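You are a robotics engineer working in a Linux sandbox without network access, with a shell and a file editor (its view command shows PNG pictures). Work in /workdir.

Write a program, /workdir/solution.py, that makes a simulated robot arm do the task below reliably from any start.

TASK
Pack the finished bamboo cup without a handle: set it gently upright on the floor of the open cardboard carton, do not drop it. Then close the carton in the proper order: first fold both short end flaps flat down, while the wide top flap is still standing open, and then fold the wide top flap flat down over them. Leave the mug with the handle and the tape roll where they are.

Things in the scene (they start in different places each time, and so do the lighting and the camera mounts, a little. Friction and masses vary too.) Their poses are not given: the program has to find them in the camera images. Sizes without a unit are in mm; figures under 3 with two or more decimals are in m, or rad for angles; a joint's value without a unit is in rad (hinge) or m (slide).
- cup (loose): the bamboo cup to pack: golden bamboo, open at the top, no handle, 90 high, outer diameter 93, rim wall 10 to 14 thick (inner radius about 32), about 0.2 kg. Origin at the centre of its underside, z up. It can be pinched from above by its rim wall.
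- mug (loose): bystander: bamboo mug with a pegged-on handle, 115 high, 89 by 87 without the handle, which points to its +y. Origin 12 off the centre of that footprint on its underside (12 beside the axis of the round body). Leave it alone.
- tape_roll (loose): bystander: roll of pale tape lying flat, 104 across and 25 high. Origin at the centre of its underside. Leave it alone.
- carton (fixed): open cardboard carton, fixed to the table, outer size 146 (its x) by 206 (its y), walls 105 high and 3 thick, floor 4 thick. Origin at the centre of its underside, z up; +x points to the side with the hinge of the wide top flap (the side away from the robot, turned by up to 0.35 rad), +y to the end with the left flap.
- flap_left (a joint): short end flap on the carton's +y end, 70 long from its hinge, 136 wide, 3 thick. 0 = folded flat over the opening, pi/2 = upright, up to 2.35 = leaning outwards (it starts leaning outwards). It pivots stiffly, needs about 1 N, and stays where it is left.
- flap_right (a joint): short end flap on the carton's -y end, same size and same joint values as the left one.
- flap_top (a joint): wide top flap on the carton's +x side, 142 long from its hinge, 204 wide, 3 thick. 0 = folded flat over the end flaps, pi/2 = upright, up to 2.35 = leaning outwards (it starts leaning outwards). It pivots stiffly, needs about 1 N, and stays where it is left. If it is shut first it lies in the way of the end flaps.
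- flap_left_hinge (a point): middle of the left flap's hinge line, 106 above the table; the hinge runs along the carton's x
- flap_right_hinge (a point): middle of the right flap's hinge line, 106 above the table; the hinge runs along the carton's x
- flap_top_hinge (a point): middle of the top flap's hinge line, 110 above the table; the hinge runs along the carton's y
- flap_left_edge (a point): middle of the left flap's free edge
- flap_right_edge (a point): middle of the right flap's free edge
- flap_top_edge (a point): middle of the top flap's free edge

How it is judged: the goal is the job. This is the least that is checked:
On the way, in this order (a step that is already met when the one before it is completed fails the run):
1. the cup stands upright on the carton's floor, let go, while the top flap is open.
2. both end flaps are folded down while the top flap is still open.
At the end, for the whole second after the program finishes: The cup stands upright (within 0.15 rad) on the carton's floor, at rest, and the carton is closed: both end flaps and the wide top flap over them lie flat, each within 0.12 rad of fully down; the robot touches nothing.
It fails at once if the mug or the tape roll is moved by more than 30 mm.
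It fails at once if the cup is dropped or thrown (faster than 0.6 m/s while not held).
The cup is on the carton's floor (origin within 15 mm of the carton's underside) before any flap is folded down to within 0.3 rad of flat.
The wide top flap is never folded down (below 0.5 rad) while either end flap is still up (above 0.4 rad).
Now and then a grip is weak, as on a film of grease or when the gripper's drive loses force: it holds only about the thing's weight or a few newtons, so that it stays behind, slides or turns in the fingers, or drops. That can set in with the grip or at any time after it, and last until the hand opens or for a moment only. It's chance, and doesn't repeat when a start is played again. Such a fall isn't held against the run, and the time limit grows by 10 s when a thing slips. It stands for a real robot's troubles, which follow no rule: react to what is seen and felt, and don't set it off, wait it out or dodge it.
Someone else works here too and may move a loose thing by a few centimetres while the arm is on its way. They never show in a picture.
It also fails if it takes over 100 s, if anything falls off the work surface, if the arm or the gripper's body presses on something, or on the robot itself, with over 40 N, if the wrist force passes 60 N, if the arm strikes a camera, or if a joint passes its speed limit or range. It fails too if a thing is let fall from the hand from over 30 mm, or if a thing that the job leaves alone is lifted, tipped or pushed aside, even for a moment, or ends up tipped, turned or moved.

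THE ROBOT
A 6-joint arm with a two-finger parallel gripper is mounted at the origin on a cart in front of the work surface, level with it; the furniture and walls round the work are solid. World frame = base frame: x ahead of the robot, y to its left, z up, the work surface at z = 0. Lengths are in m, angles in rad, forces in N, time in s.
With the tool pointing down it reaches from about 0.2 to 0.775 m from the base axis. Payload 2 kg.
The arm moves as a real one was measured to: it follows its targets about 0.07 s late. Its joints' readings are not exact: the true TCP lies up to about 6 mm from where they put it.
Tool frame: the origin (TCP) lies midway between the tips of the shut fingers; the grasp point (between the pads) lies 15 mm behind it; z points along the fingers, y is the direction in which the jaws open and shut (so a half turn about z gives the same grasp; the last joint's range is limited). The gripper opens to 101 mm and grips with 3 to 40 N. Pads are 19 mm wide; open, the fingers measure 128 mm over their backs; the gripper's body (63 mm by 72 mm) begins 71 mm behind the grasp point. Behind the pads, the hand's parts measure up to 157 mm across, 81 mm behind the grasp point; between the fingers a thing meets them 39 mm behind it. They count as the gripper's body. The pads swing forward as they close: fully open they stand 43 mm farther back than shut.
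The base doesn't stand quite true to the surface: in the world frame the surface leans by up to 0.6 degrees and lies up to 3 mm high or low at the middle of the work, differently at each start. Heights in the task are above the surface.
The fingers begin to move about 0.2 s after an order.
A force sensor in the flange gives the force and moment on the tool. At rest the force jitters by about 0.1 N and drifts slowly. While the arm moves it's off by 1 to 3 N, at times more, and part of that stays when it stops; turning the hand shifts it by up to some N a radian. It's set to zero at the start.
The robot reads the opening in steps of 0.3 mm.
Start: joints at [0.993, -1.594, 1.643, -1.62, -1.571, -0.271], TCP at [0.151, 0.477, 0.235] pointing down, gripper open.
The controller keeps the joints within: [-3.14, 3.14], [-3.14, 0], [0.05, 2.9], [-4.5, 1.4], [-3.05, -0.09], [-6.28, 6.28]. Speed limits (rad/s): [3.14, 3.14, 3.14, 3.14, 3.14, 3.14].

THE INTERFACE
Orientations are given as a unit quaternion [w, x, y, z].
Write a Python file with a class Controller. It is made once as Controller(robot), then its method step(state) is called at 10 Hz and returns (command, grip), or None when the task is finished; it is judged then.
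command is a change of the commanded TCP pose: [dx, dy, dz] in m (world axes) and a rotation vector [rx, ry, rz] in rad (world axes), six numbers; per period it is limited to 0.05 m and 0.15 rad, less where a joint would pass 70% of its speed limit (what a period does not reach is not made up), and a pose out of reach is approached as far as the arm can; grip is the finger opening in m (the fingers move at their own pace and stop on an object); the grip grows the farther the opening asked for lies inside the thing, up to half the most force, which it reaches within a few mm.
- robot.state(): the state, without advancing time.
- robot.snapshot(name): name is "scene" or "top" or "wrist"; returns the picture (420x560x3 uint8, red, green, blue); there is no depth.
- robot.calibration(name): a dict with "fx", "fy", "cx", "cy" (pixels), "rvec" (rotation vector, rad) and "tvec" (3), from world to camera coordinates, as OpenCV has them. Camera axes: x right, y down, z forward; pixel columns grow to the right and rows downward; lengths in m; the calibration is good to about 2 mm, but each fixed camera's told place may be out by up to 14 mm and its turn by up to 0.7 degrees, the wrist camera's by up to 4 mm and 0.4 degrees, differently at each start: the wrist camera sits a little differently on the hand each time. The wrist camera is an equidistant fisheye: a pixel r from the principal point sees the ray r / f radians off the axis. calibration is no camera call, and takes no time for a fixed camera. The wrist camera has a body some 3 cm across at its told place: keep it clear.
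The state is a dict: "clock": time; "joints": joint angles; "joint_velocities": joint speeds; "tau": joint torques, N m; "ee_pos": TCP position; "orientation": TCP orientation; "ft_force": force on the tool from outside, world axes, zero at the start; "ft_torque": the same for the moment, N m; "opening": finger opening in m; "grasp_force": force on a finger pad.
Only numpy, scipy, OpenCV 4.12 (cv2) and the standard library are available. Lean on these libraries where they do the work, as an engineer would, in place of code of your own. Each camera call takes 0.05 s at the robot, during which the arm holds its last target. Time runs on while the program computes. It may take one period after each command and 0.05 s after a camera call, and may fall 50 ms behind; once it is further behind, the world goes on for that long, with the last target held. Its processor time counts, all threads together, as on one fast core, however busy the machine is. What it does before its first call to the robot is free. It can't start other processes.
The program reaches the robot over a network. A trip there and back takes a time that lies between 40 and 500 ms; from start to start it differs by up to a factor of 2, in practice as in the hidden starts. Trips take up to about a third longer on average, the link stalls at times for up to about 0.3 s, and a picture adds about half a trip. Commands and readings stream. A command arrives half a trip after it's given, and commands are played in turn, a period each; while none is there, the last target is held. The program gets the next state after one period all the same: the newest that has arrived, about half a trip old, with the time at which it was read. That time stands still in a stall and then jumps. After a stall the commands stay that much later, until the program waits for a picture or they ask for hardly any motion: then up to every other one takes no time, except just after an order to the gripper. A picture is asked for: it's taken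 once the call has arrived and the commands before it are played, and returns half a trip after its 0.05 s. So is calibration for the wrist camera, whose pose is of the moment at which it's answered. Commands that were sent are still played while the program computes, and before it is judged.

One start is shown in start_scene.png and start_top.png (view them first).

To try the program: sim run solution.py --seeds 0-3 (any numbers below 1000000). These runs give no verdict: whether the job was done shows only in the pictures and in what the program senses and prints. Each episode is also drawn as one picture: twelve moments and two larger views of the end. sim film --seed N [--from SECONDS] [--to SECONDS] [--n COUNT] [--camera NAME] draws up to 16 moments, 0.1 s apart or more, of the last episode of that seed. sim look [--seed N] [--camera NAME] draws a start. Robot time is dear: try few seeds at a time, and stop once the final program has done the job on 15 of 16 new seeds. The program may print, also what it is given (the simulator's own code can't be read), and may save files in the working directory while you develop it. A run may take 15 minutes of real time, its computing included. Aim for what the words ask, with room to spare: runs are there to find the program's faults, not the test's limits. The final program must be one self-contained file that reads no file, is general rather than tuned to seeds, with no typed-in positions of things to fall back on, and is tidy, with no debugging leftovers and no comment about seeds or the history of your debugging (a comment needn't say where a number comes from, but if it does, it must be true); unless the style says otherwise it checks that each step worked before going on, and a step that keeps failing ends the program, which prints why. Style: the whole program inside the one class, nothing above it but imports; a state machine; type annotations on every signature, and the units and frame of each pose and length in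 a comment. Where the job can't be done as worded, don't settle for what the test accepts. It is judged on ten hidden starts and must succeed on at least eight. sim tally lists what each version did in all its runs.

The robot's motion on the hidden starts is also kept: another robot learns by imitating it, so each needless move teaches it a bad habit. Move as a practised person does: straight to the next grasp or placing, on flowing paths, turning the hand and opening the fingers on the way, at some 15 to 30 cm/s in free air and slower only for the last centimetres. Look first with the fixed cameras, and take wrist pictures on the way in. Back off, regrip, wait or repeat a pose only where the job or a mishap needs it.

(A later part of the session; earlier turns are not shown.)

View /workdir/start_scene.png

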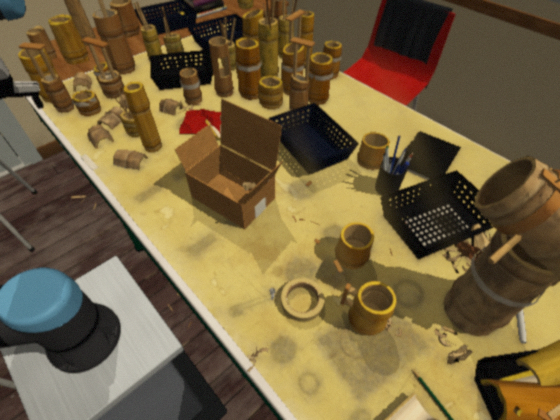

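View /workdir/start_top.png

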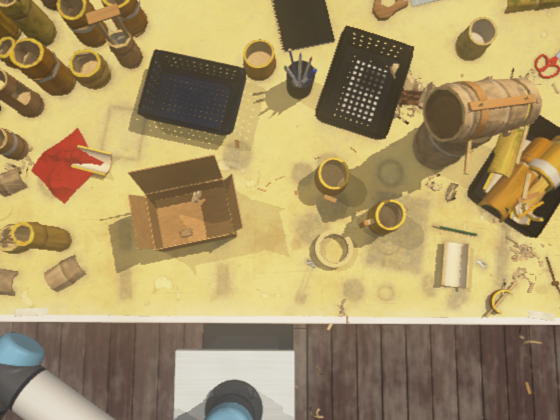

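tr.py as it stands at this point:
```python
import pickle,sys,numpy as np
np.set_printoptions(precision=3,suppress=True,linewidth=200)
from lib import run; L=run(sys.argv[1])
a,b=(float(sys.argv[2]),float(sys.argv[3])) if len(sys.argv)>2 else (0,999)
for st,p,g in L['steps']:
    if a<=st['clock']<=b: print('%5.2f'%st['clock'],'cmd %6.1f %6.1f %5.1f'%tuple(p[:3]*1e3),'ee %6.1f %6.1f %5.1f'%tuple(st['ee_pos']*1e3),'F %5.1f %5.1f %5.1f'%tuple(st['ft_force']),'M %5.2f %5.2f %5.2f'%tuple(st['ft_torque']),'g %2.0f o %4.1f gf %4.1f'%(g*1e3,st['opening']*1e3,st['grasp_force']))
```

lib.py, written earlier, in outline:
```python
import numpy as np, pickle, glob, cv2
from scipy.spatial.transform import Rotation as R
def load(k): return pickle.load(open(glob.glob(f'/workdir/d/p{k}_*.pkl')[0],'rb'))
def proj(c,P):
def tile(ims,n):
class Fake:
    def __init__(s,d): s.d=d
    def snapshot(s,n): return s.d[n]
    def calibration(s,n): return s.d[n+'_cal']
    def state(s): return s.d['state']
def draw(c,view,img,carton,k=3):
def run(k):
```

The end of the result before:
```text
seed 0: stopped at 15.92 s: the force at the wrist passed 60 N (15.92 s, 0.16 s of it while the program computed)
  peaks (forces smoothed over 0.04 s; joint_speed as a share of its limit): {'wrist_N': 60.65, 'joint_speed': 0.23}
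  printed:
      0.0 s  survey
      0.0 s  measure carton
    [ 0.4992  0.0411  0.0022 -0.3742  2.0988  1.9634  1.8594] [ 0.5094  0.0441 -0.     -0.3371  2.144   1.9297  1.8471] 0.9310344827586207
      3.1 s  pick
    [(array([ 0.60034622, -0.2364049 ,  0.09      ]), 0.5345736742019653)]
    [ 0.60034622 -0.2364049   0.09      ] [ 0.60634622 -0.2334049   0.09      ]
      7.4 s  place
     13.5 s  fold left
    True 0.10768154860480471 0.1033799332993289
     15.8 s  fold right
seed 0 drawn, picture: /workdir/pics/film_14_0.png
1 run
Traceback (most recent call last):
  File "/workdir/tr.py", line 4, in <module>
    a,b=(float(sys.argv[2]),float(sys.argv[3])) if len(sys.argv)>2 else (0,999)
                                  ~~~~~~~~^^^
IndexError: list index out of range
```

```bash
cd /workdir; python3 tr.py 0 5 20; cat > v.py <<'E'
from lib import *; import sys
ims=[]
for k in sys.argv[1:]:
    c,V=views(k);ca=V[-1][4]
    for n,v,p,s,_,cup in V[2:]:
        ims.append(draw(c,v,p,ca,2))
cv2.imwrite('m.png',tile(ims,2))
E
python3 v.py 0
```

View /workdir/m.png

```text
 5.26 cmd  598.8 -197.5 146.9 ee  599.9 -197.0 154.9 F   4.6  -4.6   0.3 M -0.14 -0.15 -0.05 g 46 o 46.1 gf  0.0
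 5.36 cmd  597.5 -198.2 136.7 ee  599.7 -197.1 153.7 F   4.8  -4.2   0.7 M -0.13 -0.16 -0.06 g 46 o 46.1 gf  0.0
 5.46 cmd  596.0 -198.9 123.8 ee  599.2 -197.4 149.1 F   4.6  -4.7   0.7 M -0.13 -0.17 -0.05 g 46 o 46.1 gf  0.0
 5.56 cmd  594.7 -199.5 110.1 ee  598.0 -198.0 140.3 F   5.2  -4.3   1.4 M -0.14 -0.15 -0.05 g 46 o 46.1 gf  0.0
 5.66 cmd  594.0 -199.9  98.2 ee  596.6 -198.7 128.2 F   5.6  -4.2   0.7 M -0.15 -0.17 -0.05 g 46 o 46.1 gf  0.0
 5.76 cmd  593.9 -200.0  88.0 ee  595.2 -199.3 114.7 F   5.1  -5.2   0.3 M -0.15 -0.15 -0.05 g 46 o 46.1 gf  0.0
 5.86 cmd  593.9 -200.0  78.4 ee  594.3 -199.8 102.1 F   5.3  -5.1   0.2 M -0.15 -0.17 -0.06 g 46 o 46.1 gf  0.0
 5.96 cmd  593.9 -200.0  70.3 ee  593.9 -199.9  91.4 F   5.7  -4.5   0.7 M -0.16 -0.16 -0.05 g 46 o 46.1 gf  0.0
 6.06 cmd  593.9 -200.0  64.5 ee  593.9 -200.0  81.6 F   5.6  -4.3   0.1 M -0.14 -0.18 -0.06 g 46 o 46.1 gf  0.0
 6.16 cmd  593.9 -200.0  61.1 ee  593.8 -199.9  73.0 F   4.6  -4.4   0.4 M -0.15 -0.17 -0.05 g 46 o 46.1 gf  0.0
 6.26 cmd  593.9 -200.0  60.0 ee  593.8 -199.9  66.4 F   4.4  -5.0   0.2 M -0.15 -0.18 -0.05 g 46 o 46.1 gf  0.0
 6.36 cmd  593.9 -200.0  60.0 ee  593.8 -199.9  62.2 F   5.2  -4.7   0.1 M -0.15 -0.19 -0.06 g  0 o 46.1 gf  0.0
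 6.46 cmd  593.9 -200.0  60.0 ee  593.8 -199.9  60.3 F   5.0  -4.6   0.1 M -0.15 -0.17 -0.04 g  0 o 46.1 gf  0.0
 6.56 cmd  593.9 -200.0  60.0 ee  593.8 -199.9  59.9 F   4.9  -4.8   0.2 M -0.14 -0.16 -0.05 g  0 o 46.1 gf  0.0
 6.66 cmd  593.9 -200.0  60.0 ee  593.9 -199.9  60.0 F   5.1  -4.3   0.4 M -0.14 -0.17 -0.05 g  0 o 44.1 gf  0.0
 6.76 cmd  593.9 -200.0  60.0 ee  593.9 -200.0  60.0 F   5.0  -4.4   0.4 M -0.14 -0.17 -0.06 g  0 o 31.5 gf  0.0
 6.86 cmd  593.9 -200.0  60.0 ee  593.9 -199.9  60.0 F   4.7  -4.4   0.3 M -0.14 -0.17 -0.05 g  0 o 18.6 gf  0.0
 6.96 cmd  593.9 -200.0  60.0 ee  593.9 -199.9  60.0 F   5.0  -4.8   0.9 M -0.28 -0.20 -0.04 g  0 o  8.8 gf 17.8
 7.06 cmd  593.9 -200.0  60.0 ee  593.9 -199.9  60.0 F   4.9  -4.4   0.6 M -0.12 -0.12 -0.04 g  0 o  8.8 gf 18.0
 7.16 cmd  593.9 -200.0  60.0 ee  593.9 -199.9  60.0 F   5.0  -4.3   0.5 M -0.12 -0.14 -0.05 g  0 o  8.8 gf 18.1
 7.26 cmd  593.9 -200.0  60.0 ee  593.9 -200.0  60.0 F   4.9  -4.5   0.4 M -0.12 -0.14 -0.05 g  0 o  8.8 gf 18.1
 7.36 cmd  593.9 -200.0  63.1 ee  593.9 -200.0  60.0 F   5.1  -4.5   0.3 M -0.13 -0.14 -0.04 g  0 o  8.8 gf 18.1
 7.46 cmd  593.9 -200.0  73.3 ee  593.9 -200.0  60.0 F   5.0  -4.3   0.3 M -0.13 -0.17 -0.05 g  0 o  8.8 gf 18.1
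 7.56 cmd  593.9 -200.0  90.4 ee  593.7 -199.9  62.0 F   5.6  -4.3  -1.4 M -0.15 -0.21 -0.05 g  0 o  8.5 gf 17.4
 7.66 cmd  593.9 -200.0 114.5 ee  593.6 -199.8  69.6 F   4.7  -4.9  -1.8 M -0.15 -0.15 -0.05 g  0 o  8.1 gf 17.4
 7.76 cmd  593.9 -200.0 142.5 ee  593.7 -199.8  84.3 F   4.9  -4.2  -0.3 M -0.20 -0.25 -0.08 g  0 o  5.1 gf 17.4
 7.86 cmd  593.9 -200.0 170.5 ee  593.9 -199.9 106.2 F   6.0  -4.4   0.5 M -0.15 -0.17 -0.06 g  0 o  0.0 gf  0.0
 7.96 cmd  593.9 -200.0 198.4 ee  594.0 -200.0 133.0 F   4.8  -4.1  -0.8 M -0.16 -0.15 -0.05 g  0 o -0.0 gf  0.0
 8.06 cmd  592.2 -198.5 224.2 ee  594.1 -200.1 161.1 F   5.0  -3.9  -1.3 M -0.15 -0.15 -0.05 g  0 o -0.0 gf  0.0
 8.16 cmd  585.3 -192.5 243.2 ee  594.0 -200.1 189.1 F   4.1  -4.9  -0.4 M -0.17 -0.20 -0.05 g  0 o -0.0 gf  0.0
 8.26 cmd  573.2 -182.0 255.2 ee  592.9 -199.1 215.7 F   7.0  -5.5  -0.0 M -0.20 -0.27 -0.05 g  0 o -0.0 gf  0.0
 8.36 cmd  555.8 -166.8 260.4 ee  587.8 -194.7 237.0 F   5.5  -7.0   0.6 M -0.22 -0.29 -0.05 g  0 o -0.0 gf  0.0
 8.46 cmd  534.8 -148.6 260.8 ee  577.4 -185.6 251.3 F   5.3  -5.2   0.9 M -0.22 -0.30 -0.06 g  0 o -0.0 gf  0.0
 8.56 cmd  513.7 -130.2 261.1 ee  561.8 -172.0 258.8 F   5.8  -6.0   0.4 M -0.20 -0.25 -0.06 g  0 o -0.0 gf  0.0
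 8.66 cmd  492.6 -111.9 261.4 ee  541.9 -154.7 260.8 F   5.6  -7.3  -1.4 M -0.18 -0.19 -0.05 g  0 o -0.0 gf  0.0
 8.76 cmd  471.6  -93.5 261.6 ee  520.8 -136.3 261.2 F   7.6  -4.3   0.1 M -0.17 -0.18 -0.06 g  0 o -0.0 gf  0.0
 8.86 cmd  456.0  -73.8 261.9 ee  499.6 -117.9 261.5 F   4.4  -4.9  -1.8 M -0.17 -0.18 -0.06 g  0 o -0.0 gf  0.0
 8.96 cmd  448.5  -52.4 262.0 ee  478.6  -99.5 261.8 F   4.1  -6.4  -0.3 M -0.20 -0.07 -0.06 g  0 o -0.0 gf  0.0
 9.06 cmd  449.0  -29.1 262.1 ee  461.3  -80.3 262.0 F   2.8  -6.0   0.3 M -0.22  0.01 -0.05 g  0 o -0.0 gf  0.0
 9.16 cmd  457.5   -4.0 262.2 ee  451.1  -59.5 262.2 F   4.6  -5.2   0.0 M -0.21  0.02 -0.06 g  0 o -0.0 gf  0.0
 9.26 cmd  468.6   21.7 262.2 ee  449.1  -36.9 262.4 F   4.2  -5.4   0.1 M -0.21  0.02 -0.05 g  0 o -0.0 gf  0.0
 9.36 cmd  478.7   45.2 260.6 ee  454.8  -12.5 262.4 F   4.8  -4.2   0.0 M -0.18 -0.09 -0.06 g  0 o -0.0 gf  0.0
 9.46 cmd  486.1   62.3 254.7 ee  465.0   12.9 262.4 F   4.9  -5.5   0.9 M -0.13 -0.18 -0.05 g  0 o -0.0 gf  0.0
 9.56 cmd  490.8   73.1 244.2 ee  475.5   37.2 261.3 F   6.1  -4.4   0.0 M -0.05 -0.22 -0.05 g  0 o -0.0 gf  0.0
 9.66 cmd  492.7   77.4 229.3 ee  483.8   56.6 256.8 F   6.3  -5.1   1.2 M -0.03 -0.23 -0.05 g  0 o -0.0 gf  0.0
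 9.76 cmd  492.7   77.5 211.4 ee  489.4   69.6 247.7 F   6.0  -4.0   0.8 M -0.02 -0.23 -0.05 g  0 o -0.0 gf  0.0
 9.86 cmd  492.7   77.5 193.4 ee  492.2   76.1 234.3 F   4.4  -4.3   0.5 M -0.05 -0.21 -0.05 g  0 o -0.0 gf  0.0
 9.96 cmd  492.7   77.5 175.4 ee  492.9   77.6 217.4 F   4.0  -4.4  -0.6 M -0.14 -0.17 -0.06 g  0 o -0.0 gf  0.0
10.06 cmd  492.7   77.5 157.4 ee  492.8   77.6 199.4 F   5.6  -3.2   0.3 M -0.15 -0.18 -0.06 g  0 o -0.0 gf  0.0
10.16 cmd  492.7   77.5 139.4 ee  492.8   77.6 181.4 F   4.4  -3.3  -0.9 M -0.15 -0.16 -0.05 g  0 o -0.0 gf  0.0
10.26 cmd  492.7   77.5 121.4 ee  492.8   77.6 163.4 F   3.6  -4.3  -0.6 M -0.16 -0.16 -0.05 g  0 o -0.0 gf  0.0
10.36 cmd  492.7   77.5 104.6 ee  492.8   77.6 145.4 F   5.2  -5.6   0.1 M -0.16 -0.17 -0.06 g  0 o -0.0 gf  0.0
10.46 cmd  492.7   77.5  91.5 ee  492.8   77.6 127.4 F   5.5  -4.2  -0.7 M -0.14 -0.19 -0.06 g  0 o -0.0 gf  0.0
10.56 cmd  492.7   77.5  82.2 ee  492.7   77.6 110.2 F   5.9  -4.6   0.2 M -0.15 -0.20 -0.06 g  0 o -0.0 gf  0.0
10.66 cmd  492.7   77.5  76.9 ee  492.6   77.6  95.7 F   6.2  -5.6   0.6 M -0.15 -0.20 -0.06 g  0 o -0.0 gf  0.0
10.76 cmd  492.7   77.5  74.3 ee  492.6   77.6  85.2 F   4.4  -5.3   1.0 M -0.15 -0.18 -0.05 g  0 o -0.0 gf  0.0
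10.86 cmd  492.7   77.5  71.8 ee  492.6   77.6  78.6 F   4.8  -4.8   0.0 M -0.13 -0.18 -0.05 g  0 o -0.0 gf  0.0
10.96 cmd  492.7   77.5  69.3 ee  492.6   77.6  75.1 F   5.7  -4.5  -0.3 M -0.14 -0.18 -0.05 g  0 o -0.0 gf  0.0
11.06 cmd  492.7   77.5  66.8 ee  492.7   77.5  72.6 F   5.4  -4.6   0.4 M -0.15 -0.16 -0.05 g  0 o -0.0 gf  0.0
11.16 cmd  492.7   77.5  64.3 ee  492.7   77.6  70.1 F   4.4  -4.2  -0.1 M -0.15 -0.16 -0.04 g  0 o -0.0 gf  0.0
11.26 cmd  492.7   77.5  61.8 ee  492.7   77.6  67.6 F   4.6  -5.0   0.4 M -0.15 -0.15 -0.05 g  0 o -0.0 gf  0.0
11.36 cmd  492.7   77.5  59.3 ee  492.7   77.6  65.1 F   4.7  -4.6   0.2 M -0.14 -0.16 -0.05 g  0 o -0.0 gf  0.0
11.46 cmd  492.7   77.5  57.1 ee  492.7   77.6  62.6 F   5.6  -4.8  -0.1 M -0.15 -0.17 -0.06 g  0 o -0.0 gf  0.0
11.56 cmd  492.7   77.5  55.5 ee  492.7   77.6  60.1 F   4.8  -4.5   0.5 M -0.14 -0.17 -0.05 g  0 o -0.0 gf  0.0
11.66 cmd  492.7   77.5  54.5 ee  492.7   77.6  57.8 F   5.2  -4.8   0.8 M -0.15 -0.18 -0.05 g  0 o -0.0 gf  0.0
11.76 cmd  492.7   77.5  54.2 ee  492.7   77.5  56.0 F   5.2  -4.9   0.5 M -0.15 -0.17 -0.05 g  0 o -0.0 gf  0.0
11.86 cmd  492.7   77.5  54.2 ee  492.7   77.6  54.8 F   5.1  -4.6   0.3 M -0.15 -0.18 -0.05 g 40 o -0.0 gf  0.0
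11.96 cmd  492.7   77.5  54.2 ee  492.7   77.6  54.3 F   5.7  -4.5   0.1 M -0.15 -0.19 -0.05 g 40 o -0.0 gf  0.0
12.06 cmd  492.7   77.5  54.2 ee  492.7   77.6  54.2 F   5.6  -4.5   0.1 M -0.15 -0.18 -0.05 g 40 o -0.0 gf  0.0
12.16 cmd  492.7   77.5  54.2 ee  492.7   77.6  54.2 F   5.4  -4.3   0.1 M -0.15 -0.17 -0.06 g 40 o  2.0 gf  0.0
12.26 cmd  492.7   77.5  54.2 ee  492.7   77.6  54.2 F   5.5  -4.5   0.2 M -0.16 -0.18 -0.06 g 40 o 14.6 gf  0.0
12.36 cmd  492.7   77.5  54.2 ee  492.7   77.6  54.2 F   5.5  -4.6   0.0 M -0.15 -0.18 -0.06 g 40 o 27.1 gf  0.0
12.46 cmd  492.7   77.5  57.2 ee  492.7   77.6  54.2 F   5.3  -4.4   0.2 M -0.15 -0.18 -0.06 g 40 o 39.3 gf  0.0
12.56 cmd  492.7   77.5  67.1 ee  492.7   77.6  54.2 F   5.4  -4.4  -0.1 M -0.15 -0.19 -0.06 g 40 o 40.0 gf  0.0
12.66 cmd  492.7   77.5  84.0 ee  492.6   77.6  56.2 F   5.6  -4.7  -0.3 M -0.15 -0.21 -0.06 g 40 o 40.0 gf  0.0
12.76 cmd  492.7   77.5 107.9 ee  492.5   77.6  63.6 F   4.9  -4.4  -0.6 M -0.15 -0.21 -0.05 g 40 o 40.0 gf  0.0
12.86 cmd  492.7   77.5 135.7 ee  492.5   77.5  78.2 F   4.6  -4.7  -1.4 M -0.17 -0.20 -0.05 g 40 o 40.0 gf  0.0
12.96 cmd  492.7   77.5 160.2 ee  492.7   77.6  99.7 F   5.4  -4.9   0.3 M -0.16 -0.17 -0.05 g 40 o 40.0 gf  0.0
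13.06 cmd  492.7   77.5 177.8 ee  492.8   77.5 126.2 F   5.1  -4.3   0.3 M -0.15 -0.17 -0.06 g 40 o 40.0 gf  0.0
13.16 cmd  492.7   77.5 188.5 ee  493.0   77.5 152.1 F   5.6  -4.6   0.9 M -0.15 -0.14 -0.06 g 40 o 40.0 gf  0.0
13.26 cmd  492.7   77.5 192.2 ee  493.0   77.5 172.2 F   4.8  -4.0   0.2 M -0.17 -0.14 -0.06 g 40 o 40.0 gf  0.0
13.36 cmd  494.2   80.0 192.2 ee  492.9   77.5 185.1 F   5.7  -4.7  -0.1 M -0.16 -0.14 -0.06 g  0 o 40.0 gf  0.0
13.62 cmd  499.2   88.3 192.5 ee  492.8   77.6 192.2 F   4.8  -4.9  -0.5 M -0.20 -0.13 -0.05 g  0 o 40.0 gf  0.0
13.72 cmd  507.3  102.6 192.9 ee  493.7   79.2 192.3 F   4.2  -5.2  -0.5 M -0.27 -0.09 -0.06 g  0 o 40.0 gf  0.0
13.82 cmd  517.9  123.4 193.2 ee  497.5   85.5 192.5 F   3.5  -5.8  -0.6 M -0.29 -0.08 -0.05 g  0 o 38.0 gf  0.0
13.93 cmd  529.6  148.1 193.5 ee  504.7   97.7 192.9 F   3.9  -6.7   0.0 M -0.29 -0.09 -0.04 g  0 o 25.4 gf  0.0
14.03 cmd  539.4  170.8 191.9 ee  514.5  116.3 193.3 F   3.3  -6.0   0.1 M -0.25 -0.12 -0.04 g  0 o 12.9 gf  0.0
14.12 cmd  545.9  187.5 185.8 ee  525.9  139.6 193.6 F   5.2  -4.1   0.4 M -0.13 -0.20 -0.05 g  0 o  0.7 gf  0.0
14.22 cmd  550.0  197.9 175.3 ee  536.3  163.1 192.6 F   5.9  -3.4   0.2 M -0.04 -0.23 -0.05 g  0 o -0.0 gf  0.0
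14.32 cmd  550.7  199.6 163.5 ee  543.9  182.0 187.9 F   5.4  -3.6   0.1 M -0.05 -0.23 -0.06 g  0 o -0.0 gf  0.0
14.43 cmd  548.3  193.6 154.6 ee  548.7  194.5 178.8 F   5.0  -3.8  -0.1 M -0.01 -0.23 -0.05 g  0 o -0.0 gf  0.0
14.53 cmd  544.4  183.5 151.4 ee  550.5  199.2 167.5 F   5.9  -3.2   0.8 M  0.00 -0.25 -0.06 g  0 o -0.0 gf  0.0
14.62 cmd  538.8  169.5 152.8 ee  549.0  195.7 157.4 F   5.3  -4.2  -0.3 M -0.05 -0.23 -0.05 g  0 o -0.0 gf  0.0
14.72 cmd  532.6  153.7 154.0 ee  545.5  186.9 152.3 F   5.4  -4.6   0.0 M -0.07 -0.23 -0.05 g  0 o -0.0 gf  0.0
14.82 cmd  526.8  138.7 151.4 ee  540.7  174.3 152.3 F   5.1  -1.9   1.9 M  0.33 -0.40 -0.06 g  0 o -0.0 gf  0.7
14.93 cmd  521.6  125.6 143.8 ee  534.9  159.1 153.7 F   6.0  -4.6  -0.5 M  0.02 -0.43 -0.04 g  0 o -0.0 gf  0.5
15.03 cmd  517.7  115.6 134.3 ee  529.0  143.8 152.4 F   5.2  -4.0  -0.7 M  0.17 -0.39 -0.04 g  0 o -0.0 gf  0.5
15.12 cmd  515.3  109.5 125.6 ee  523.6  130.1 146.5 F   4.9  -3.1   0.3 M  0.16 -0.35 -0.05 g  0 o -0.0 gf  0.5
15.22 cmd  514.1  106.6 119.0 ee  519.2  119.1 137.6 F   5.7  -3.1   0.4 M  0.11 -0.30 -0.06 g  0 o -0.0 gf  0.4
15.32 cmd  513.8  105.7 115.3 ee  516.2  111.6 128.6 F   4.4  -3.6  -0.2 M  0.05 -0.25 -0.05 g  0 o -0.0 gf  0.4
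15.43 cmd  513.8  105.7 112.9 ee  514.5  107.6 121.2 F   6.2  -3.9   0.8 M  0.01 -0.26 -0.05 g  0 o -0.0 gf  0.3
15.53 cmd  513.8  105.7 110.4 ee  513.9  106.1 116.5 F   5.0  -4.2   0.3 M -0.00 -0.21 -0.05 g  0 o -0.0 gf  0.3
15.62 cmd  513.8  105.7 108.0 ee  513.8  105.8 113.7 F   6.1  -4.1   0.9 M -0.12 -0.17 -0.06 g  0 o -0.0 gf  0.3
15.72 cmd  513.8  105.7 105.5 ee  513.8  105.7 111.3 F   5.5  -4.8   1.1 M -0.29 -0.08 -0.05 g  0 o  0.0 gf  0.3
15.82 cmd  512.8  103.2 107.3 ee  514.0  105.6 109.8 F -10.4  -5.9  35.2 M -0.51  4.91  0.01 g  0 o  0.0 gf 17.6
```

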